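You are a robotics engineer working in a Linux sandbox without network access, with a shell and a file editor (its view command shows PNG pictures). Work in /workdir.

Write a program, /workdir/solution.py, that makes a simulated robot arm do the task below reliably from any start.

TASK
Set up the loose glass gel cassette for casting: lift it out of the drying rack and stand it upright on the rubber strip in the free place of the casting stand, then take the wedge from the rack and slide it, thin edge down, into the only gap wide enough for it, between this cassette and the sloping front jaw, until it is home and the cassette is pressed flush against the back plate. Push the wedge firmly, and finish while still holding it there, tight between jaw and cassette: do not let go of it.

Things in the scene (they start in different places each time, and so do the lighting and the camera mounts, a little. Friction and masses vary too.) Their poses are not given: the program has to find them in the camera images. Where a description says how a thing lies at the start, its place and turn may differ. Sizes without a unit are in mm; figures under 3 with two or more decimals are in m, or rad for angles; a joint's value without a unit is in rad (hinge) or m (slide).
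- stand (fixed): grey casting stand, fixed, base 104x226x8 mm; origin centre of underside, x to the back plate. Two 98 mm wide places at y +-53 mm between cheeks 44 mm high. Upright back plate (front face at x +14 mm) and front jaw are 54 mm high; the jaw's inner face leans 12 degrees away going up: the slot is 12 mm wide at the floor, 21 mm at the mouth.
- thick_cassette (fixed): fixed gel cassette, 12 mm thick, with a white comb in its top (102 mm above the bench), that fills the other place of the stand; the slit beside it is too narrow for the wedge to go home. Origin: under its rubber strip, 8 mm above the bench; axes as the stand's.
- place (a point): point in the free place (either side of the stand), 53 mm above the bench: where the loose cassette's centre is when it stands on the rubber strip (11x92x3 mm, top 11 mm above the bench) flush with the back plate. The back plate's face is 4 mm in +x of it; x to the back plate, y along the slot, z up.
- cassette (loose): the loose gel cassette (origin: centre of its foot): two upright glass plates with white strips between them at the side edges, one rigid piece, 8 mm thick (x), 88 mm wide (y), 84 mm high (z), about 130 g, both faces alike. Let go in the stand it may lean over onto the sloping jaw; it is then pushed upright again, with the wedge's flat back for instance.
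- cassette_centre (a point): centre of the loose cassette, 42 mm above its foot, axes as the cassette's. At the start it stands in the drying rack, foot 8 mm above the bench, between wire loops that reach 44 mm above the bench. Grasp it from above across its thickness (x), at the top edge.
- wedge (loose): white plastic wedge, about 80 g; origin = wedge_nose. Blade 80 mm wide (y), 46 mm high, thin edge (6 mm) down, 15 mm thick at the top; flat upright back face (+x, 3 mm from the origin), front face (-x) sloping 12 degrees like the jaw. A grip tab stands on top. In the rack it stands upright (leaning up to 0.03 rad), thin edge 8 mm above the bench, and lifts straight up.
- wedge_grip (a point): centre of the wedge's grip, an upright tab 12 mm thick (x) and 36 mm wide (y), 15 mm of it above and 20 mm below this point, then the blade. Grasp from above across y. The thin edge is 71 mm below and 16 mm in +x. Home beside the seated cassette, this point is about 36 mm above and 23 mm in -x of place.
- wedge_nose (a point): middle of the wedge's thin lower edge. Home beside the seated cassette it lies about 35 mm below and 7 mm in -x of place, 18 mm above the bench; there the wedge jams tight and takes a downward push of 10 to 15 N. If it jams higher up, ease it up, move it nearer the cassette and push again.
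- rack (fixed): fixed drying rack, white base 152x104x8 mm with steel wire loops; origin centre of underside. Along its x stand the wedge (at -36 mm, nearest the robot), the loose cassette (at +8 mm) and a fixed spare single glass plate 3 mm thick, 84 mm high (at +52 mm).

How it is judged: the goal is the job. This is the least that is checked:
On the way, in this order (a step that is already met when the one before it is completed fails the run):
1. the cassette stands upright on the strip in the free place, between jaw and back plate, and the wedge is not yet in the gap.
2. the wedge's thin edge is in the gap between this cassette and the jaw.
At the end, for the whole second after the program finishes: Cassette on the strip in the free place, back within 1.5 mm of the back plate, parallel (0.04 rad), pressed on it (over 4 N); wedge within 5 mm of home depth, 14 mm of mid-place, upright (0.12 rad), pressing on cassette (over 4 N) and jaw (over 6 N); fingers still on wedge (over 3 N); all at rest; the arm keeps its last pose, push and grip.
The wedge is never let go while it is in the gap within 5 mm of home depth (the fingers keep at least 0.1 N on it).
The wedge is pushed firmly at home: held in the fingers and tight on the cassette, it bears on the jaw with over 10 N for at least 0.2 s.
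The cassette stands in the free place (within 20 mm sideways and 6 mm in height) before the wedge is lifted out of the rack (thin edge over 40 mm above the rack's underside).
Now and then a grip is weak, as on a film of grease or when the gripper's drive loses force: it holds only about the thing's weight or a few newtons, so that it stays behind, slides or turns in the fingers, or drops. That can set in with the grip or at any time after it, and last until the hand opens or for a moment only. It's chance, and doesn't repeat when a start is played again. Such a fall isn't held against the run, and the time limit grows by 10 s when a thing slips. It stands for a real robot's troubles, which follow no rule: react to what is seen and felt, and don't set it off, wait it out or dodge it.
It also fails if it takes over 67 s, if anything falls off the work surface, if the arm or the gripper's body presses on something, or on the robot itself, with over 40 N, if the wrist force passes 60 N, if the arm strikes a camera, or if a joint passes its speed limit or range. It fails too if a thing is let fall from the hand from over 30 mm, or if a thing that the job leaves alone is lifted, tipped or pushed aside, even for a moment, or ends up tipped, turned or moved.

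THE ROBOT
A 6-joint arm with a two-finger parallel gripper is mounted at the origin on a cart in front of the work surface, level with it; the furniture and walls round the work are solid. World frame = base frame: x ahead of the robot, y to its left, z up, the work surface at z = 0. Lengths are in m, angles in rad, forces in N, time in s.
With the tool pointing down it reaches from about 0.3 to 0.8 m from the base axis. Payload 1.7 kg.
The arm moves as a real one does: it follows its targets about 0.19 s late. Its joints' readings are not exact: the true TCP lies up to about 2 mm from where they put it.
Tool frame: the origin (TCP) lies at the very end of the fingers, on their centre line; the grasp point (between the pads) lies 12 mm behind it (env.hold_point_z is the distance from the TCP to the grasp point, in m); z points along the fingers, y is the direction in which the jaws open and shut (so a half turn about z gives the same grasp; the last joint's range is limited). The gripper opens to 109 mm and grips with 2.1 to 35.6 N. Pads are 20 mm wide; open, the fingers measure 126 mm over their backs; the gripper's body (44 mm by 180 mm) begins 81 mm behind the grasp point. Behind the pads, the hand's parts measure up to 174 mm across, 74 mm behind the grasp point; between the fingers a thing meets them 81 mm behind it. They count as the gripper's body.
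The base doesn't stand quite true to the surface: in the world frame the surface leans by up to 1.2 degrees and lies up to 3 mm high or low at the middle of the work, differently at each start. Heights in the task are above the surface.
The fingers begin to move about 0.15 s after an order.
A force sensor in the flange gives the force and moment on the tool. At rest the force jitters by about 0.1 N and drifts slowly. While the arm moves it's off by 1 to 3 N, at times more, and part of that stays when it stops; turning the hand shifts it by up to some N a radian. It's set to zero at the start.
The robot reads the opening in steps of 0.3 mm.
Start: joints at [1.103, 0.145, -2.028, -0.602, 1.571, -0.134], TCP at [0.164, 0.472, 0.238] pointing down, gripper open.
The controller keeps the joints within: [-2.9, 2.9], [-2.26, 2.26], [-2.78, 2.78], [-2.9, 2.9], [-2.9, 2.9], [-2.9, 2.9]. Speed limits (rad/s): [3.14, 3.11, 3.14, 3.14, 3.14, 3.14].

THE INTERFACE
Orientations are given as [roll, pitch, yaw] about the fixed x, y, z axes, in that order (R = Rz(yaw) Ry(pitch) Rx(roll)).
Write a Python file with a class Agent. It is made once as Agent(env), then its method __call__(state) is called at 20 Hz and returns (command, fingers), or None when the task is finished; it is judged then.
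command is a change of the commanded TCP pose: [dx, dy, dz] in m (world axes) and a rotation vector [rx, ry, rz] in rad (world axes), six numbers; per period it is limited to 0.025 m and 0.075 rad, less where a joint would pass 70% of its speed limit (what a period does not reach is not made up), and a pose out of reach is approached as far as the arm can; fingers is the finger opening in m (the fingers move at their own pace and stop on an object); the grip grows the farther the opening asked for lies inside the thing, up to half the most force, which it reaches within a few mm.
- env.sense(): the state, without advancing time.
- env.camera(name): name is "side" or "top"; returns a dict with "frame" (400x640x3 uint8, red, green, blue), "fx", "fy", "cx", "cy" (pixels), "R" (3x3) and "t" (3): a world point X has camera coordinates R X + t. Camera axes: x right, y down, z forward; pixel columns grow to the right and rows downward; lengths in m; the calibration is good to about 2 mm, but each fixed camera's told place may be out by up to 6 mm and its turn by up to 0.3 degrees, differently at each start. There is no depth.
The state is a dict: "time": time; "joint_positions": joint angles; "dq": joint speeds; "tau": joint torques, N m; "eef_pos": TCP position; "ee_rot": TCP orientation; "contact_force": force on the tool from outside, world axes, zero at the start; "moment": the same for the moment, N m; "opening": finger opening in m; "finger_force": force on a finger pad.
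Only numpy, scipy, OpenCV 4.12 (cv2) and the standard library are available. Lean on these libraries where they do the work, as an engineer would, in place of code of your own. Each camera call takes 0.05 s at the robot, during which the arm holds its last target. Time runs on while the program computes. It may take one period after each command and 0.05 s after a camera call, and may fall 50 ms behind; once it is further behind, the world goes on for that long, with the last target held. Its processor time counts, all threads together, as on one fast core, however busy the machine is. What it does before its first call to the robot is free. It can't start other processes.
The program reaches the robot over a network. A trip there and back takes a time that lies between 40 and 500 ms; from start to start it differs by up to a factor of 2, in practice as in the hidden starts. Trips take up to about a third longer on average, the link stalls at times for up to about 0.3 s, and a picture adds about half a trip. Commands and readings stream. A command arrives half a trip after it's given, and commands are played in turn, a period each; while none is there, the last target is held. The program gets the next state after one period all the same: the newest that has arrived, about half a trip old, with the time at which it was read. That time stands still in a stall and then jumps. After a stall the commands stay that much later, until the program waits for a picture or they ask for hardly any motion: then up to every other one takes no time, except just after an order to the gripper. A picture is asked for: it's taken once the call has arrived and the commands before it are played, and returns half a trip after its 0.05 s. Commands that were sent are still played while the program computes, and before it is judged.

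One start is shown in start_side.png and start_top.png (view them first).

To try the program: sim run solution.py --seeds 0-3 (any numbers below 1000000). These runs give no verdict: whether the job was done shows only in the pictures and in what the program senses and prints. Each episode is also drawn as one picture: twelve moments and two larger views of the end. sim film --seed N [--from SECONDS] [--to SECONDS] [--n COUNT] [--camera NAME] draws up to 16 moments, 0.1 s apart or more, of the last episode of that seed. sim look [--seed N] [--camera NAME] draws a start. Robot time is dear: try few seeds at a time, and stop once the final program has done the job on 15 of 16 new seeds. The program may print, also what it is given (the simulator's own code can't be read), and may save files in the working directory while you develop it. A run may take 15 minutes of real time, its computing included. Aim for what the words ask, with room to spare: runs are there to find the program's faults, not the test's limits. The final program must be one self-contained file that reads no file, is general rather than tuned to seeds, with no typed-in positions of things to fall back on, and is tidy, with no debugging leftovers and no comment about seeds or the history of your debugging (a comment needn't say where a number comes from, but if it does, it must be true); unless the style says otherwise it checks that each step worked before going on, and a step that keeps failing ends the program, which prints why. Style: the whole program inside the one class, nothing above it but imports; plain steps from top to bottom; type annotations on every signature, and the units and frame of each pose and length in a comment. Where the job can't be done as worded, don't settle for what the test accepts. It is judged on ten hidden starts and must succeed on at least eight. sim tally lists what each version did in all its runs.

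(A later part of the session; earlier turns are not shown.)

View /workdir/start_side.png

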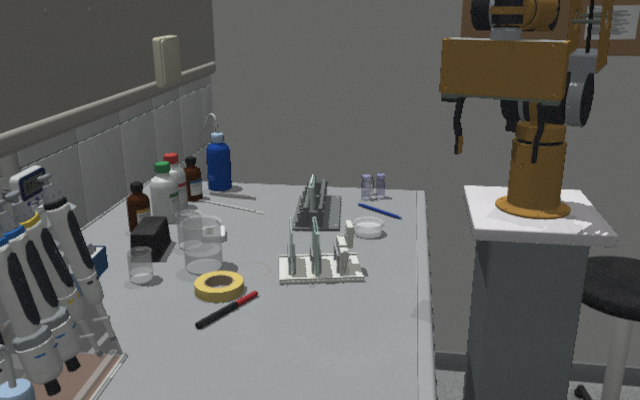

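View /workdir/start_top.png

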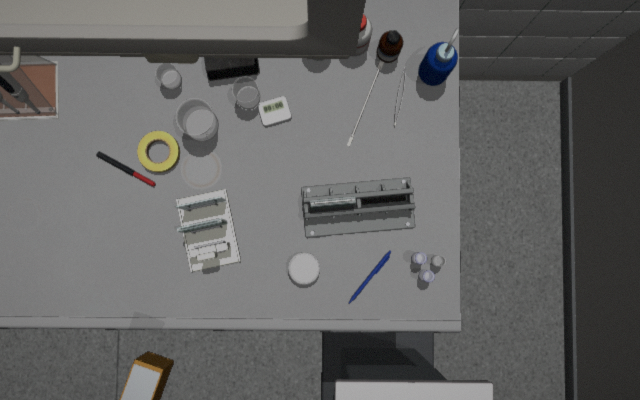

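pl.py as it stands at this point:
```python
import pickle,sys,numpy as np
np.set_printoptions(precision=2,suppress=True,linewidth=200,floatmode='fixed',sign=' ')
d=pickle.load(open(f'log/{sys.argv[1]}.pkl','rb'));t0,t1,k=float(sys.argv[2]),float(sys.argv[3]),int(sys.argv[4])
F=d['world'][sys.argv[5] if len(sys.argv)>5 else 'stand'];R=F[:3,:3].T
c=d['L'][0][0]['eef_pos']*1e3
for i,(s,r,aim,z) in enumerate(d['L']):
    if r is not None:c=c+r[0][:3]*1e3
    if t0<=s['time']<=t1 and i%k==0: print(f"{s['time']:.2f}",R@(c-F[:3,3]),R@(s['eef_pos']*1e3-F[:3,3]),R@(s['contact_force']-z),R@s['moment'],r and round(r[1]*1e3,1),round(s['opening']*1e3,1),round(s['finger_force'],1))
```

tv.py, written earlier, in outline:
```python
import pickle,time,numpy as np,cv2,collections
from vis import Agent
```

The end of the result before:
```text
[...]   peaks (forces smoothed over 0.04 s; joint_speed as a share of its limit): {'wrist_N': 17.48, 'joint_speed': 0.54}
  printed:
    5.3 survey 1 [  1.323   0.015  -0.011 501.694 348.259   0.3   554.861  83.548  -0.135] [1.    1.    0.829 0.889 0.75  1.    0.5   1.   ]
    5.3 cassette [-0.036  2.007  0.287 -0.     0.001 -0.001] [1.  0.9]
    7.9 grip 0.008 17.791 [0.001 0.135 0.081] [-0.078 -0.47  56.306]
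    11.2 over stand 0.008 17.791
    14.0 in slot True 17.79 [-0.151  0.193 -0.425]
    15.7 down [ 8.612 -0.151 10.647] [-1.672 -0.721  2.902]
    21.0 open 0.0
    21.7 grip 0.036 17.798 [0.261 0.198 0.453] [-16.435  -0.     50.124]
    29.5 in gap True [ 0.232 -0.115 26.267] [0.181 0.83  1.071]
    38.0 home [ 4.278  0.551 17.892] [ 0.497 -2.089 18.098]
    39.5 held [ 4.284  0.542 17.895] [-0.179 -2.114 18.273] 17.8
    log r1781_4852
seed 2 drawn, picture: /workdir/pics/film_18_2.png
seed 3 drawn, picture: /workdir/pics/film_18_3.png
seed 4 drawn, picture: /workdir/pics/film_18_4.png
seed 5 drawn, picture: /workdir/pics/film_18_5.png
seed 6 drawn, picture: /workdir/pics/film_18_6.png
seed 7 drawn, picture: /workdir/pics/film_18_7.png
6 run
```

```bash
cd /workdir; python3 pl.py r2102_4898 7.4 10.4 2 rack; echo; python3 pl.py r2102_4898 24.3 27.4 3 rack; echo; python3 pl.py r1736_4953 24.3 26 1 rack; echo;  python3 pl.py r1736_4953 41 51 5; echo;python3 pl.py r2009_4882 31 40.5 5
cat > ov.py <<'E'
from tv import *
import sys
T=[];S=[]
for n in sys.argv[1:]:
    d=pickle.load(open(f'log/{n}.pkl','rb'));A=Agent();P=[A.picture(a,b,c) for a,b,c,_ in d['I']];A.side=d['side'];w=d['world']
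    V=lambda p,b:w[p['camera']]@p['told']@(p['hand'] if b=='hand' else w[b])
    T.append(np.hstack([draw(A,P[1],[(b,V(P[1],b)) for b in('rack','stand')],240,160,140,140,6),draw(A,P[-2],[(b,V(P[-2],b)) for b in('rack','stand')],240,160,140,140,6)]))
cv2.imwrite('m.png',np.vstack(T))
E
python3 ov.py r2102_4898 r2009_4882
```

View /workdir/m.png

```text
7.40 [ 7.67 -5.86 65.00] [ 7.05 -4.80 79.04] [-0.04  0.47  0.17] [ 0.01 -0.00  0.00] 30.0 30.0 0.0
7.49 [ 7.67 -5.86 65.00] [ 6.78 -4.89 71.84] [ 0.17  0.41  0.22] [ 0.01 -0.01 -0.00] 30.0 30.0 0.0
7.60 [ 7.67 -5.86 65.00] [ 6.76 -4.96 67.10] [ 0.28  0.14  0.52] [-0.00  0.00  0.01] 30.0 30.0 0.0
7.70 [ 7.67 -5.86 65.00] [ 7.36 -5.09 66.25] [ 0.16  0.30 -0.29] [ 0.01 -0.02  0.01] 30.0 30.0 0.0
7.79 [ 7.67 -5.86 65.00] [ 7.84 -5.11 66.51] [-0.14  0.50 -0.05] [-0.00  0.01  0.01] 30.0 30.0 0.0
7.89 [ 7.34 -6.57 63.40] [ 8.07 -5.16 66.65] [ 0.01 -0.02 -0.26] [-0.00 -0.00 -0.00] 30.0 30.0 0.0
7.99 [ 7.34 -6.57 63.40] [ 8.14 -5.20 66.64] [-0.16  0.25  0.03] [ 0.02 -0.01  0.01] 30.0 30.0 0.0
8.09 [ 7.34 -6.57 63.40] [ 8.07 -5.42 66.01] [-0.14  0.57  0.90] [-0.00  0.01  0.00] 30.0 30.0 0.0
8.19 [ 7.34 -6.57 63.40] [ 7.58 -5.94 64.76] [ 0.43  0.29  0.01] [ 0.02  0.02  0.01] 30.0 30.0 0.0
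8.30 [ 7.34 -6.57 63.40] [ 7.41 -6.17 64.18] [-0.12  0.55  0.26] [ 0.02  0.01  0.01] 30.0 30.0 0.0
8.40 [ 7.34 -6.57 63.40] [ 7.44 -6.19 64.17] [ 0.06  0.42  0.11] [ 0.01 -0.01 -0.00] 30.0 30.0 0.0
8.48 [ 7.34 -6.57 63.40] [ 7.46 -6.20 64.17] [ 0.07  0.04  0.03] [ 0.01 -0.01  0.02] 0.0 30.0 0.0
8.59 [ 7.34 -6.57 63.40] [ 7.46 -6.19 64.17] [ 0.12 -0.01 -0.03] [ 0.00  0.00 -0.01] 0.0 30.0 0.0
8.68 [ 7.34 -6.57 63.40] [ 7.46 -6.20 64.17] [ 0.18  0.06  0.08] [ 0.00  0.01  0.02] 0.0 30.0 0.0
8.80 [ 7.34 -6.57 63.40] [ 7.45 -6.20 64.16] [-0.04  0.05 -0.04] [ 0.01 -0.01  0.01] 0.0 25.6 0.0
8.88 [ 7.34 -6.57 63.40] [ 7.46 -6.19 64.17] [ 0.08 -0.10  0.03] [ 0.01  0.02  0.02] 0.0 14.3 0.0
9.00 [ 7.34 -6.57 63.40] [ 7.26 -6.14 64.10] [-4.97  0.23  4.60] [-0.01  1.23 -0.02] 0.0 7.9 17.7
9.09 [ 7.34 -6.57 66.63] [ 7.26 -6.14 64.10] [-5.09 -0.09  4.63] [-0.00  1.21 -0.03] 0.0 7.9 17.7
9.19 [ 7.34 -6.57 75.96] [ 7.26 -6.15 64.10] [-4.97  0.16  4.70] [-0.02  1.20 -0.01] 0.0 7.9 17.7
9.29 [ 7.34 -6.57 90.38] [ 7.26 -6.15 64.10] [-5.03  0.10  4.45] [-0.01  1.21 -0.02] 0.0 7.9 17.7
9.38 [  7.34  -6.57 108.33] [ 6.97 -6.45 64.48] [-1.94  0.27 -2.21] [ 0.04  0.35 -0.02] 0.0 7.9 17.6
9.50 [  7.34  -6.57 127.87] [ 5.50 -7.54 71.69] [ 1.06 -0.58 -3.89] [ 0.04 -0.21 -0.04] 0.0 7.9 17.7
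9.59 [  7.34  -6.57 146.87] [ 5.52 -7.86 84.45] [ 0.82 -0.79 -2.79] [ 0.02 -0.11 -0.01] 0.0 7.9 17.8
9.62 [  7.34  -6.57 163.28] [ 5.62 -7.84 88.49] [-0.26 -0.38 -2.67] [ 0.04  0.01  0.01] 0.0 7.9 17.8
9.79 [  7.58  -7.48 175.32] [  6.77  -7.53 120.13] [-0.12 -0.91 -1.83] [ 0.01  0.02  0.01] 0.0 7.9 17.8
9.89 [  9.44 -14.67 181.69] [  7.45  -7.28 133.49] [ 0.29 -0.34 -2.64] [ 0.02  0.00 -0.01] 0.0 7.9 17.8
10.00 [ 13.08 -28.77 182.50] [  6.44  -8.06 145.30] [-0.85  0.21 -1.37] [-0.00  0.01  0.02] 0.0 7.9 17.8
10.09 [ 18.37 -49.19 182.50] [  6.86  -7.98 158.50] [ 1.25 -0.58 -1.57] [ 0.02  0.02  0.00] 0.0 7.9 17.8
10.20 [ 25.07 -75.10 182.50] [  7.48  -9.52 171.73] [-0.41  0.02 -1.37] [ 0.07  0.02  0.01] 0.0 7.9 17.8
10.28 [  32.92 -105.44  182.50] [  9.68 -14.87 178.46] [-0.45  0.47 -2.04] [ 0.07  0.08  0.01] 0.0 7.9 17.8
10.39 [  41.59 -138.96  182.50] [ 15.41 -28.32 183.63] [-0.66  1.28 -0.70] [ 0.07 -0.02  0.01] 0.0 7.9 17.8

24.41 [-52.69  -0.34  56.97] [-52.12   0.86  80.09] [-2.60 -2.31  1.25] [ 0.02 -0.02 -0.02] 56.0 56.1 0.0
24.55 [-52.69  -0.34  56.97] [-52.68   0.65  65.64] [-1.35 -2.30  1.94] [ 0.02 -0.00 -0.03] 56.0 56.1 0.0
24.70 [-52.69  -0.34  56.97] [-51.84   1.35  60.36] [-3.36 -3.92  9.46] [ 0.03  0.16  0.01] 56.0 56.1 4.3
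24.85 [-52.69  -0.34  56.97] [-51.39   1.60  60.30] [-7.89 -8.00 14.35] [-0.80  0.95  0.01] 56.0 56.1 6.5
25.00 [-53.32  -1.95  55.70] [-51.38   1.63  60.27] [-8.27 -7.95 15.05] [-0.87  1.06  0.02] 56.0 56.1 6.8
25.06 [-53.32  -1.95  55.70] [-51.38   1.64  60.25] [-8.47 -8.44 15.21] [-0.89  1.09 -0.00] 56.0 56.1 7.0
25.31 [-53.32  -1.95  55.70] [-51.36   1.64  60.26] [-8.46 -8.45 15.16] [-0.91  1.13  0.01] 56.0 56.1 7.1
25.45 [-53.32  -1.95  55.70] [-51.36   1.64  60.26] [-8.67 -8.54 15.04] [-0.91  1.12  0.01] 56.0 56.1 7.0
25.61 [-53.32  -1.95  55.70] [-51.35   1.63  60.26] [-8.90 -8.25 15.27] [-0.86  1.15 -0.01] 56.0 56.1 7.0
25.76 [-53.32  -1.95  55.70] [-51.35   1.64  60.27] [ 0.15  0.22 -0.03] [-0.86  1.16 -0.00] 0.0 56.1 7.0
25.90 [-53.32  -1.95  55.70] [-51.36   1.68  60.27] [ 2.43  2.49 -2.70] [-0.32  0.69  0.03] 0.0 55.8 5.8
26.06 [-53.32  -1.95  55.70] [-51.19   1.34  60.21] [ 2.13  1.41 -1.62] [-0.98  0.77 -0.07] 0.0 36.6 6.7
26.21 [-53.31  -1.95  56.45] [-51.36   1.64  60.21] [ 5.81  7.47 -7.45] [ 0.63  0.13 -0.05] 0.0 35.8 22.2
26.35 [-53.25  -1.95  67.27] [-51.36   1.64  60.21] [ 5.73  7.44 -7.52] [ 0.63  0.12 -0.05] 0.0 35.8 22.2
26.49 [-53.14  -1.95  88.79] [-51.66   1.54  60.10] [ 6.84  9.36 -4.22] [ 1.08 -0.24 -0.06] 0.0 35.8 23.6
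26.65 [-53.00  -1.95 116.30] [-53.66  -1.11  65.34] [ 14.66   7.56 -16.15] [ 0.22 -1.81 -0.23] 0.0 35.8 23.1
26.81 [-52.85  -1.95 143.82] [-55.66  -2.40  84.09] [  5.57   5.52 -14.77] [ 0.04 -0.00 -0.04] 0.0 35.8 19.2
26.96 [-52.50  -2.80 165.34] [-54.95  -2.23 110.50] [  5.89   6.00 -16.70] [ 0.04 -0.02 -0.02] 0.0 35.8 19.2
27.10 [-48.92 -15.30 176.16] [-54.08  -1.95 136.35] [  6.76   7.64 -15.73] [ 0.05 -0.01 -0.02] 0.0 35.8 19.2
27.25 [-41.44 -41.83 176.91] [-53.76  -2.85 158.47] [  6.82   7.29 -15.80] [ 0.06 -0.02 -0.02] 0.0 35.8 19.2
27.40 [-30.62 -80.23 176.91] [-49.38 -12.48 172.25] [  5.91   7.43 -14.22] [ 0.07  0.00 -0.02] 0.0 35.8 19.2

24.30 [-52.42  -0.68  57.26] [-52.15  -0.03  58.34] [ 0.03 -0.23 -0.19] [-0.18 -0.09  0.20] 0.0 46.3 0.0
24.35 [-52.42  -0.68  57.26] [-52.17   0.02  58.35] [-0.91  1.74  0.24] [ 0.04  0.01  0.19] 0.0 38.9 0.2
24.40 [-52.42  -0.68  57.26] [-52.16  -0.01  58.36] [ 0.30 -0.23  0.13] [-0.23 -0.10  0.21] 0.0 35.8 17.8
24.44 [-52.42  -0.68  57.26] [-52.18   0.00  58.35] [ 0.18 -0.85 -0.08] [-0.27 -0.13  0.20] 0.0 35.8 17.8
24.49 [-52.42  -0.68  58.08] [-52.18   0.01  58.36] [ 0.36 -0.74  0.00] [-0.27 -0.14  0.18] 0.0 35.8 17.8
24.55 [-52.42  -0.68  60.50] [-52.21  -0.01  58.33] [ 0.55 -0.19  0.70] [-0.14 -0.24  0.19] 0.0 35.8 17.8
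24.60 [-52.43  -0.68  64.45] [-52.33  -0.06  58.21] [ 0.31  0.23  0.12] [-0.02 -0.13  0.18] 0.0 35.8 6.9
24.65 [-52.44  -0.68  69.85] [-52.41  -0.13  58.12] [ 0.44  0.37  0.24] [-0.05 -0.14  0.18] 0.0 35.8 5.8
24.70 [-52.45  -0.68  76.52] [-52.49  -0.19  58.03] [ 0.27  0.10  0.31] [-0.04 -0.13  0.20] 0.0 35.8 5.6
24.75 [-52.46  -0.68  84.30] [-52.73  -0.40  57.73] [ 0.10  0.75  0.47] [ 0.00 -0.14  0.15] 0.0 36.1 5.6
24.80 [-52.47  -0.68  92.97] [-53.35  -0.93  57.09] [-0.30  0.38 -0.15] [ 0.01 -0.13  0.16] 0.0 36.1 5.6
24.85 [-52.48  -0.68 102.29] [-54.05  -1.69  57.35] [ 0.37  0.59 -1.55] [-0.08 -0.16  0.17] 0.0 35.8 5.6
24.89 [-52.50  -0.68 112.01] [-54.59  -2.14  59.09] [ 0.78  0.66 -2.00] [-0.12 -0.13  0.21] 0.0 35.8 5.6
24.95 [-52.51  -0.68 121.87] [-55.06  -2.48  64.12] [ 0.42  0.53 -2.40] [-0.08 -0.08  0.18] 0.0 35.8 5.6
25.00 [-52.53  -0.68 131.59] [-54.91  -2.30  70.71] [ 0.41 -0.51 -2.32] [-0.13 -0.11  0.19] 0.0 35.8 5.6
25.04 [-52.54  -0.68 140.91] [-54.60  -1.98  77.17] [-0.50  0.37 -1.49] [-0.16 -0.11  0.18] 0.0 35.8 5.6
25.10 [-52.55  -0.68 149.58] [-54.29  -1.61  86.97] [ 0.89  2.02 -1.73] [-0.14 -0.13  0.18] 0.0 35.8 5.6
25.15 [-52.56  -0.68 157.36] [-54.15  -1.37  95.88] [-0.72  2.40 -0.72] [-0.00 -0.01  0.18] 0.0 33.3 0.0
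25.19 [-52.57  -0.68 164.04] [-53.98  -1.19 103.69] [ 0.80  1.37  0.04] [-0.14 -0.10  0.21] 0.0 20.2 0.0
25.23 [-52.38  -1.63 169.43] [-53.87  -1.02 111.69] [-0.16  1.16 -1.10] [-0.12 -0.07  0.18] 0.0 8.7 0.0
25.30 [-51.76  -4.45 173.39] [-53.73  -0.78 124.54] [ 0.38  0.16 -0.41] [-0.11 -0.11  0.21] 0.0 2.0 0.0
25.34 [-50.74  -9.13 175.81] [-53.67  -0.63 132.38] [ 0.54 -0.04 -0.48] [-0.12 -0.12  0.21] 0.0 1.0 0.0
25.38 [-49.32 -15.60 176.62] [-53.62  -0.51 139.92] [ 0.62  0.29 -0.37] [-0.13 -0.09  0.20] 0.0 0.5 0.0
25.44 [-47.53 -23.81 176.62] [-53.58  -0.38 149.67] [-0.15  1.41 -0.42] [-0.10 -0.13  0.19] 0.0 0.5 0.0
25.50 [-45.37 -33.65 176.62] [-53.76  -0.45 158.12] [ 0.31  0.31 -0.53] [-0.11 -0.11  0.19] 0.0 0.5 0.0
25.55 [-42.88 -45.01 176.62] [-54.13  -1.05 164.04] [ 0.67  0.90 -0.56] [-0.07 -0.10  0.18] 0.0 0.5 0.0
25.59 [-40.08 -57.79 176.62] [-54.05  -2.63 167.98] [-0.77 -0.31 -1.72] [-0.11 -0.06  0.19] 0.0 0.5 0.0
25.64 [-37.01 -71.83 176.62] [-52.24  -5.42 172.75] [-0.67  1.51 -1.34] [-0.07 -0.11  0.20] 0.0 0.5 0.0
25.70 [-33.69 -86.98 176.62] [-49.44 -11.31 176.53] [-0.65  1.77  0.82] [-0.07 -0.10  0.16] 0.0 0.5 0.0
25.75 [ -30.16 -103.08  176.62] [-47.81 -19.25 177.21] [ 0.00  1.84  0.24] [-0.11 -0.08  0.17] 0.0 0.5 0.0
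25.80 [ -26.47 -119.94  176.62] [-46.61 -29.10 176.54] [ 0.80  2.57  0.02] [-0.08 -0.11  0.18] 0.0 0.5 0.0
25.85 [ -22.65 -137.39  176.62] [-45.00 -40.17 175.78] [ 1.04  0.94 -0.97] [-0.11 -0.08  0.18] 0.0 0.5 0.0
25.90 [ -18.74 -155.24  176.62] [-42.35 -52.03 175.78] [-0.16  0.89  0.21] [-0.11 -0.09  0.20] 0.0 0.5 0.0
25.95 [ -14.79 -173.28  176.62] [-39.28 -65.07 175.95] [-0.14  1.92 -0.48] [-0.10 -0.09  0.15] 0.0 0.5 0.0
25.99 [ -10.83 -191.32  176.62] [-36.52 -76.85 176.10] [ 0.38  0.65  0.61] [-0.08 -0.08  0.17] 0.0 0.5 0.0

41.05 [-14.78 -53.29  71.46] [-14.59 -52.90  75.36] [ 3.12  0.39  1.70] [-0.14 -0.53  0.18] 0.0 35.8 17.8
41.30 [-14.55 -53.29  70.73] [-14.19 -52.91  73.28] [ 4.64 -0.00  3.49] [-0.17 -0.97  0.22] 0.0 35.8 17.8
41.55 [-14.64 -53.29  70.05] [-14.05 -52.88  72.45] [ 5.82 -0.07  4.73] [-0.17 -1.22  0.21] 0.0 35.8 17.8
41.80 [-14.78 -53.29  69.46] [-13.85 -52.88  71.95] [ 5.18  0.35  6.72] [-0.09 -1.02  0.23] 0.0 35.8 17.8
42.05 [-14.90 -53.29  68.97] [-13.67 -52.93  71.56] [ 4.10  0.76  7.77] [-0.01 -0.78  0.24] 0.0 35.8 17.8
42.30 [-15.04 -53.28  68.53] [-13.51 -52.99  71.23] [ 3.29  1.23  8.97] [ 0.03 -0.53  0.24] 0.0 35.8 17.8
42.55 [-15.21 -53.27  68.13] [-13.37 -53.04  70.97] [ 2.58  1.17  9.43] [ 0.06 -0.32  0.25] 0.0 35.8 17.8
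42.80 [-15.39 -53.27  67.77] [-13.25 -53.07  70.73] [  2.06   1.06  10.27] [ 0.05 -0.08  0.25] 0.0 35.8 17.8
43.04 [-15.58 -53.27  67.42] [-13.15 -53.11  70.49] [  1.92   0.76  10.03] [ 0.05 -0.05  0.14] 0.0 35.8 17.8
43.30 [-15.74 -53.27  67.11] [-13.09 -53.13  70.41] [  2.10   0.81  11.47] [ 0.05 -0.07  0.11] 0.0 35.8 17.8
43.55 [-15.84 -53.27  66.81] [-13.04 -53.14  70.25] [  2.93   0.73  11.03] [ 0.01 -0.25  0.12] 0.0 35.8 17.8
43.80 [-15.91 -53.27  66.54] [-12.98 -53.16  70.11] [  3.22   0.89  11.68] [ 0.01 -0.31  0.10] 0.0 35.8 17.8
44.04 [-15.95 -53.27  66.30] [-12.93 -53.16  70.00] [  3.51   0.34  11.76] [ 0.02 -0.38  0.13] 0.0 35.8 17.8
44.30 [-15.98 -53.27  66.06] [-12.87 -53.18  69.83] [  3.42   1.01  12.06] [ 0.06 -0.33  0.09] 0.0 35.8 17.8
44.54 [-16.00 -53.27  65.80] [-12.79 -53.19  69.69] [  3.70   0.83  11.66] [ 0.04 -0.42  0.11] 0.0 35.8 17.8
44.80 [-16.01 -53.27  65.55] [-12.71 -53.23  69.51] [  3.91   0.67  11.98] [ 0.02 -0.44  0.09] 0.0 35.8 17.8
45.05 [-16.01 -53.27  65.32] [-12.63 -53.24  69.33] [  3.84   0.37  12.61] [ 0.05 -0.39  0.09] 0.0 35.8 17.8
45.30 [-15.97 -53.27  65.09] [-12.56 -53.27  69.16] [  4.39   0.90  12.11] [ 0.03 -0.49  0.10] 0.0 35.8 17.8
45.55 [-15.92 -53.27  64.89] [-12.50 -53.28  68.98] [  4.44   0.95  12.94] [ 0.03 -0.52  0.09] 0.0 35.8 17.8
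45.80 [-15.85 -53.27  64.68] [-12.43 -53.30  68.82] [  4.53   0.71  12.80] [ 0.01 -0.57  0.07] 0.0 35.8 17.8
46.05 [-15.76 -53.27  64.50] [-12.37 -53.32  68.66] [  4.81   0.76  13.24] [ 0.01 -0.61  0.07] 0.0 35.8 17.8
46.30 [-15.65 -53.27  64.33] [-12.31 -53.33  68.51] [  4.75   0.62  13.54] [ 0.01 -0.64  0.10] 0.0 35.8 17.8
46.55 [-15.51 -53.27  64.17] [-12.26 -53.35  68.37] [  5.62   0.67  13.53] [ 0.01 -0.76  0.11] 0.0 35.8 17.8
46.79 [-15.34 -53.27  64.05] [-12.22 -53.35  68.25] [  5.45   0.50  14.33] [-0.01 -0.78  0.10] 0.0 35.8 17.8
47.05 [-15.13 -53.27  63.96] [-12.17 -53.37  68.13] [  5.40   0.40  15.08] [-0.00 -0.81  0.12] 0.0 35.8 17.8
47.30 [-14.89 -53.27  63.88] [-12.14 -53.37  68.02] [  6.15   0.55  15.25] [-0.02 -0.93  0.11] 0.0 35.8 17.8
47.55 [-14.57 -53.27  63.87] [-12.11 -53.38  67.94] [  6.74   0.24  17.11] [-0.04 -1.06  0.11] 0.0 35.8 17.8
47.80 [-14.19 -53.27  63.90] [-12.08 -53.38  67.88] [  6.86   0.05  15.98] [-0.04 -1.03  0.17] 0.0 35.8 17.8
47.93 [-13.87 -53.27  63.90] [-12.03 -53.39  67.73] [  6.13   0.28  16.49] [-0.00 -0.91  0.12] 0.0 35.8 17.8
48.30 [-13.64 -53.27  63.96] [-11.98 -53.41  67.65] [  2.59   0.84  18.08] [ 0.17 -0.26  0.13] 0.0 35.8 17.8
48.55 [-13.55 -53.25  64.07] [-11.95 -53.42  67.59] [-2.41  1.07 21.50] [ 0.14  0.68  0.12] 0.0 35.8 17.8
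48.79 [-13.53 -53.25  64.32] [-11.94 -53.42  67.59] [-3.92  0.58 22.01] [ 0.07  0.97  0.12] 0.0 35.8 17.8
49.04 [-13.56 -53.25  64.57] [-11.94 -53.43  67.59] [-4.56  0.65 21.97] [ 0.11  1.08  0.14] 0.0 35.8 17.8
49.30 [-13.60 -53.25  64.82] [-11.93 -53.42  67.59] [-4.55  0.47 21.94] [ 0.10  1.08  0.15] 0.0 35.8 17.8
49.54 [-13.63 -53.25  65.07] [-11.94 -53.43  67.59] [-4.48  0.63 21.86] [ 0.11  1.08  0.14] 0.0 35.8 17.8
49.79 [-13.68 -53.25  65.32] [-11.94 -53.42  67.59] [-4.62  0.61 21.97] [ 0.09  1.09  0.14] 0.0 35.8 17.8
50.05 [-13.70 -53.25  65.57] [-11.94 -53.42  67.59] [-3.39  0.22 23.12] [ 0.04  0.84  0.13] 0.0 35.8 17.8
50.28 [-13.67 -53.25  65.82] [-11.94 -53.42  67.59] [-3.38  0.39 23.35] [ 0.04  0.85  0.12] 0.0 35.8 17.8
50.55 [-13.69 -53.25  66.07] [-11.93 -53.42  67.54] [-5.12  0.99 25.65] [ 0.13  1.18  0.08] 0.0 35.8 17.8
50.79 [-13.79 -53.25  66.32] [-11.92 -53.42  67.54] [-5.26  0.86 26.18] [ 0.15  1.18  0.13] 0.0 35.8 17.8

31.12 [-16.94  52.61  83.71] [-17.38  52.83  90.20] [ 0.18 -0.35  0.70] [-0.03  0.01 -0.02] 0.0 35.8 17.8
31.35 [-16.51  52.61  80.24] [-17.08  52.84  86.90] [-0.05 -0.21  0.36] [-0.03  0.01 -0.02] 0.0 35.8 17.8
31.62 [-16.08  52.61  76.77] [-16.79  52.85  82.97] [ 0.37 -0.09  0.71] [-0.02 -0.04 -0.02] 0.0 35.8 17.8
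31.87 [-15.65  52.61  73.29] [-16.25  52.87  79.88] [ 2.17 -0.34  1.74] [-0.02 -0.47 -0.04] 0.0 35.8 17.8
32.12 [-15.30  52.61  70.94] [-15.69  52.88  76.71] [ 4.84  0.05  4.75] [-0.02 -1.08 -0.10] 0.0 35.8 17.8
32.37 [-15.54  52.61  70.27] [-14.85  52.93  73.36] [ 4.99 -0.76  4.36] [-0.04 -1.20 -0.09] 0.0 35.8 17.8
32.62 [-15.73  52.61  69.63] [-14.50  52.94  72.13] [ 5.27 -0.65  4.75] [-0.02 -1.17 -0.10] 0.0 35.8 17.8
32.88 [-15.93  52.61  69.01] [-14.32  52.96  71.67] [ 4.70 -0.46  5.77] [-0.05 -1.00 -0.09] 0.0 35.8 17.8
33.12 [-16.08  52.60  68.47] [-14.14  53.11  71.32] [ 4.75 -0.65  7.59] [-0.21 -0.93 -0.11] 0.0 35.8 17.8
33.38 [-16.22  52.60  67.99] [-13.98  53.19  70.96] [ 3.85 -0.65  8.06] [-0.17 -0.73 -0.12] 0.0 35.8 17.8
33.61 [-16.37  52.60  67.55] [-13.83  53.23  70.69] [ 3.32 -0.62  8.69] [-0.18 -0.56 -0.09] 0.0 35.8 17.8
33.88 [-16.54  52.60  67.14] [-13.68  53.28  70.41] [ 2.34 -0.47  9.27] [-0.17 -0.35 -0.08] 0.0 35.8 17.8
34.12 [-16.73  52.60  66.76] [-13.56  53.32  70.15] [ 1.93 -0.97  9.92] [-0.17 -0.21 -0.08] 0.0 35.8 17.8
34.38 [-16.93  52.60  66.37] [-13.44  53.36  69.92] [ 1.97 -0.26  9.63] [-0.14 -0.21 -0.08] 0.0 35.8 17.8
34.62 [-17.07  52.60  66.01] [-13.39  53.39  69.82] [ 2.95 -0.09 10.11] [-0.11 -0.30 -0.07] 0.0 35.8 17.8
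34.87 [-17.18  52.60  65.71] [-13.33  53.40  69.66] [ 2.82 -0.06 11.42] [-0.06 -0.29 -0.05] 0.0 35.8 17.8
35.12 [-17.25  52.60  65.43] [-13.25  53.41  69.52] [ 3.12 -0.07 11.54] [-0.01 -0.41 -0.05] 0.0 35.8 17.8
35.38 [-17.30  52.60  65.17] [-13.19  53.41  69.35] [ 3.39 -0.01 11.94] [-0.03 -0.41 -0.06] 0.0 35.8 17.8
35.62 [-17.33  52.60  64.92] [-13.12  53.42  69.21] [  3.25   0.17  12.26] [ 0.00 -0.41 -0.05] 0.0 35.8 17.8
35.87 [-17.31  52.60  64.71] [-13.06  53.42  69.06] [ 4.28 -0.05 12.20] [ 0.01 -0.56 -0.04] 0.0 35.8 17.8
36.12 [-17.29  52.60  64.50] [-12.98  53.43  68.90] [  4.10   0.17  12.48] [ 0.01 -0.55 -0.06] 0.0 35.8 17.8
36.38 [-17.27  52.60  64.30] [-12.93  53.43  68.74] [  3.66   0.10  13.01] [-0.00 -0.52 -0.05] 0.0 35.8 17.8
36.62 [-17.23  52.60  64.11] [-12.88  53.43  68.59] [  3.82   0.31  13.14] [-0.01 -0.56 -0.04] 0.0 35.8 17.8
36.86 [-17.16  52.60  63.94] [-12.82  53.44  68.46] [  4.23   0.03  13.51] [-0.01 -0.59 -0.05] 0.0 35.8 17.8
37.12 [-17.07  52.60  63.77] [-12.76  53.44  68.33] [  4.65   0.09  13.59] [-0.01 -0.63 -0.04] 0.0 35.8 17.8
37.36 [-16.94  52.60  63.64] [-12.72  53.44  68.21] [ 5.42 -0.02 14.22] [-0.00 -0.74 -0.04] 0.0 35.8 17.8
37.62 [-16.76  52.60  63.53] [-12.68  53.44  68.08] [ 5.75 -0.03 14.18] [ 0.01 -0.84 -0.04] 0.0 35.8 17.8
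37.86 [-16.54  52.60  63.45] [-12.65  53.44  68.00] [ 5.81 -0.23 14.79] [ 0.01 -0.89 -0.05] 0.0 35.8 17.8
38.12 [-16.23  52.60  63.44] [-12.64  53.44  67.93] [  6.82   0.14  16.52] [ 0.02 -1.05 -0.06] 0.0 35.8 17.8
38.37 [-15.90  52.60  63.47] [-12.61  53.44  67.88] [ 6.59 -0.35 17.38] [ 0.01 -1.03 -0.06] 0.0 35.8 17.8
38.61 [-15.52  52.60  63.52] [-12.61  53.44  67.88] [ 6.60 -0.31 17.38] [ 0.00 -1.03 -0.05] 0.0 35.8 17.8
38.88 [-15.24  52.60  63.48] [-12.47  53.44  67.56] [ 5.59 -0.33 15.12] [-0.00 -0.88 -0.06] 0.0 35.8 17.8
39.12 [-15.07  52.60  63.37] [-12.39  53.45  67.37] [ 4.96 -0.13 14.27] [-0.02 -0.73 -0.08] 0.0 35.8 17.8
39.38 [-14.93  52.60  63.23] [-12.31  53.46  67.16] [ 4.44 -0.02 14.17] [-0.04 -0.62 -0.05] 0.0 35.8 17.8
39.62 [-14.83  52.60  63.11] [-12.23  53.46  66.98] [ 4.03 -0.13 14.63] [-0.04 -0.53 -0.07] 0.0 35.8 17.8
39.88 [-14.74  52.60  63.04] [-12.18  53.47  66.86] [ 2.53 -0.66 16.02] [-0.06 -0.28 -0.06] 0.0 35.8 17.8
40.12 [-14.68  52.60  63.09] [-12.16  53.47  66.84] [ 0.58 -0.95 18.28] [-0.09  0.02 -0.07] 0.0 35.8 17.8
40.38 [-14.68  52.60  63.09] [-12.15  53.46  66.83] [-0.01 -0.94 18.67] [-0.09  0.21 -0.07] 0.0 35.8 17.8
```

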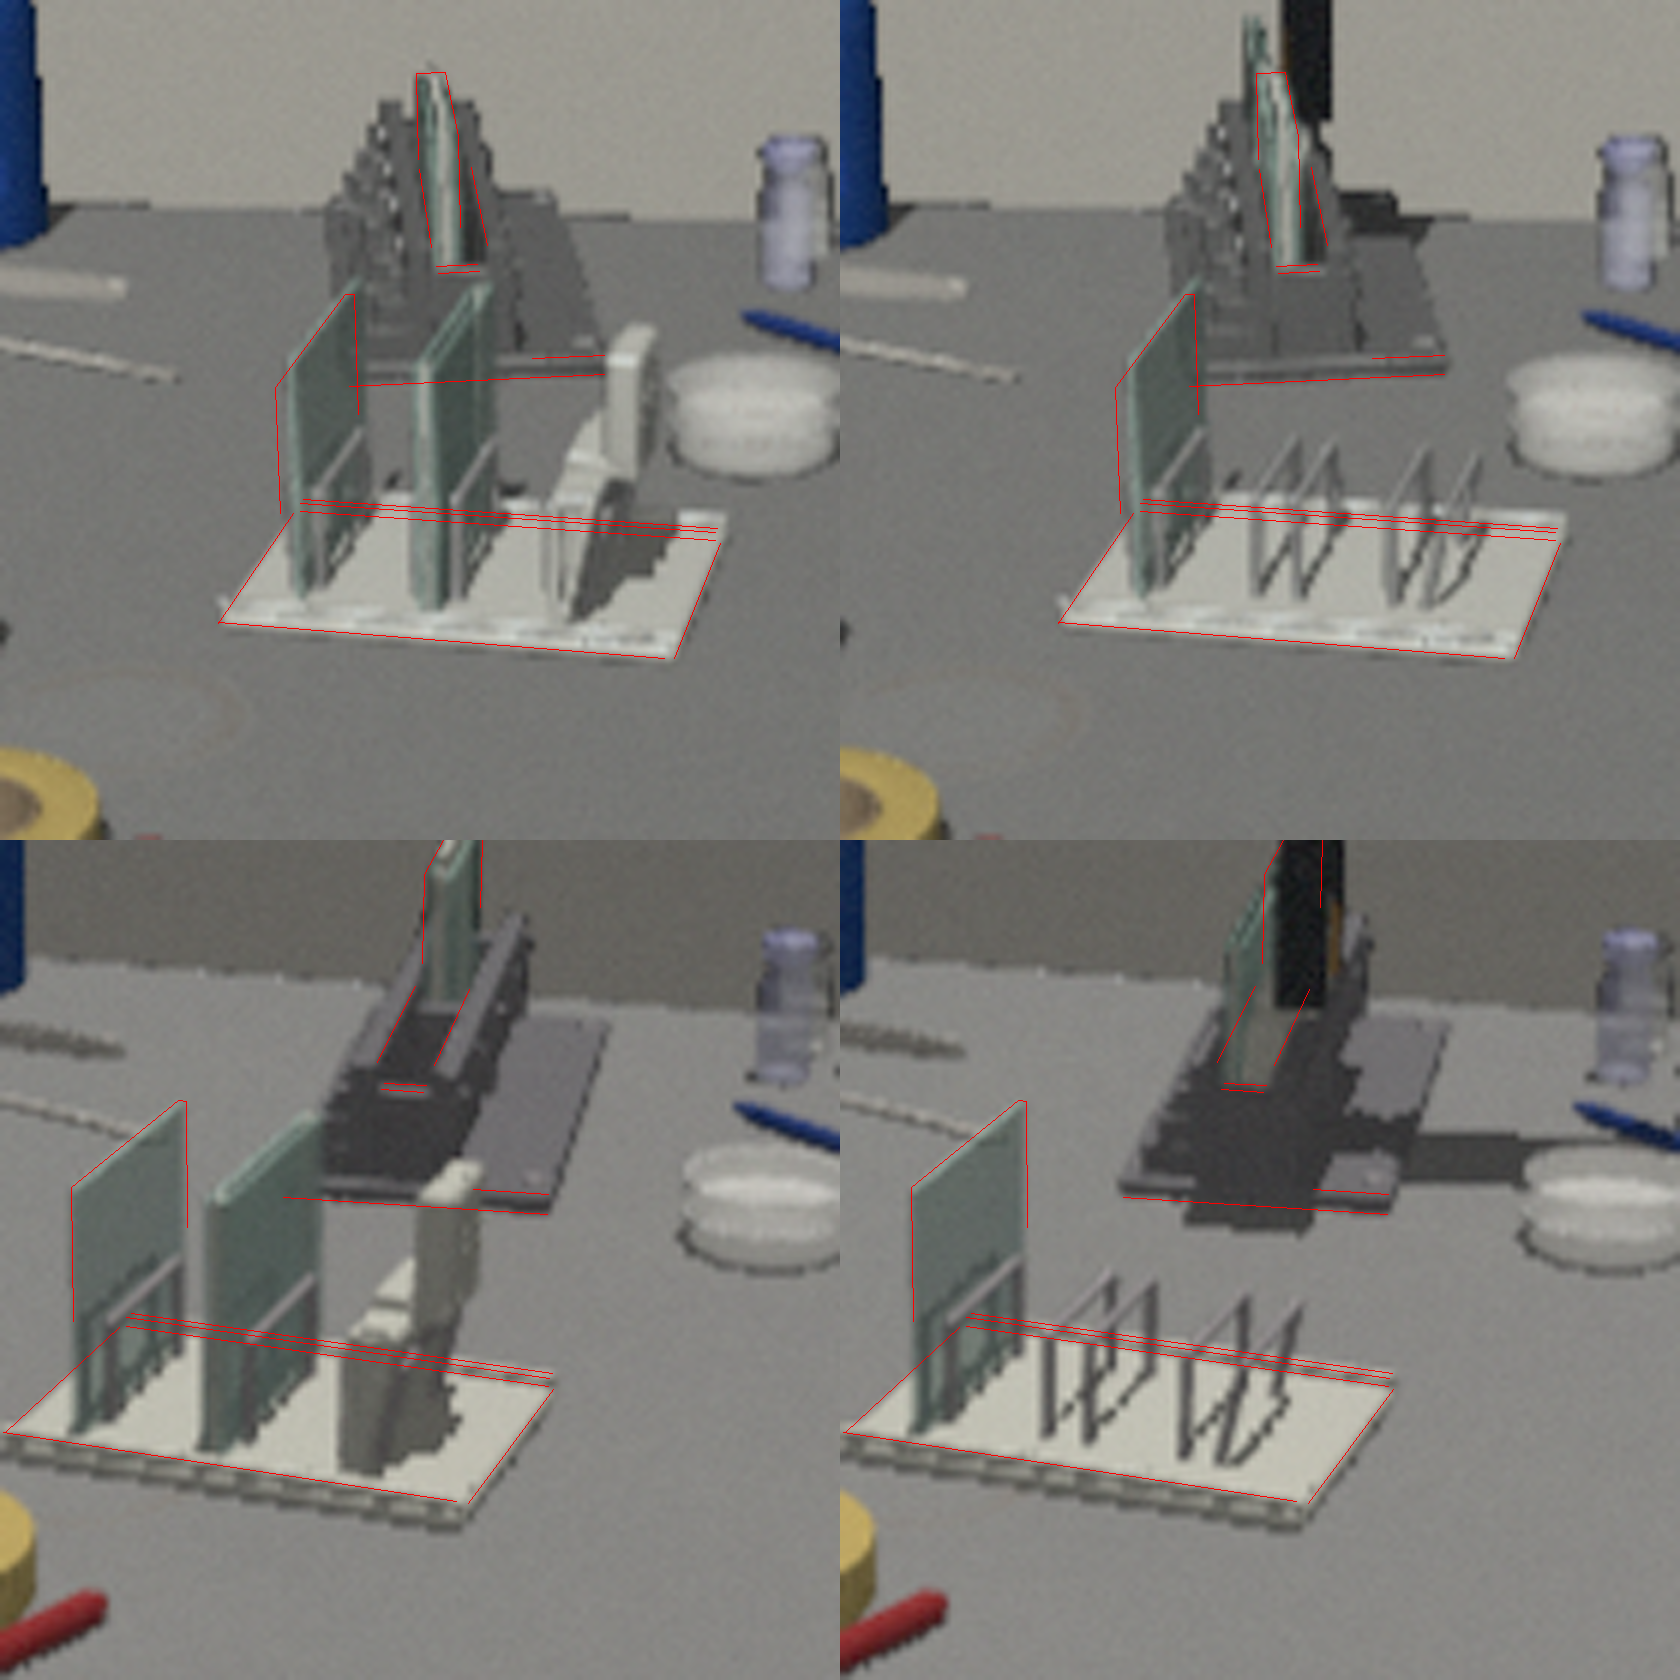

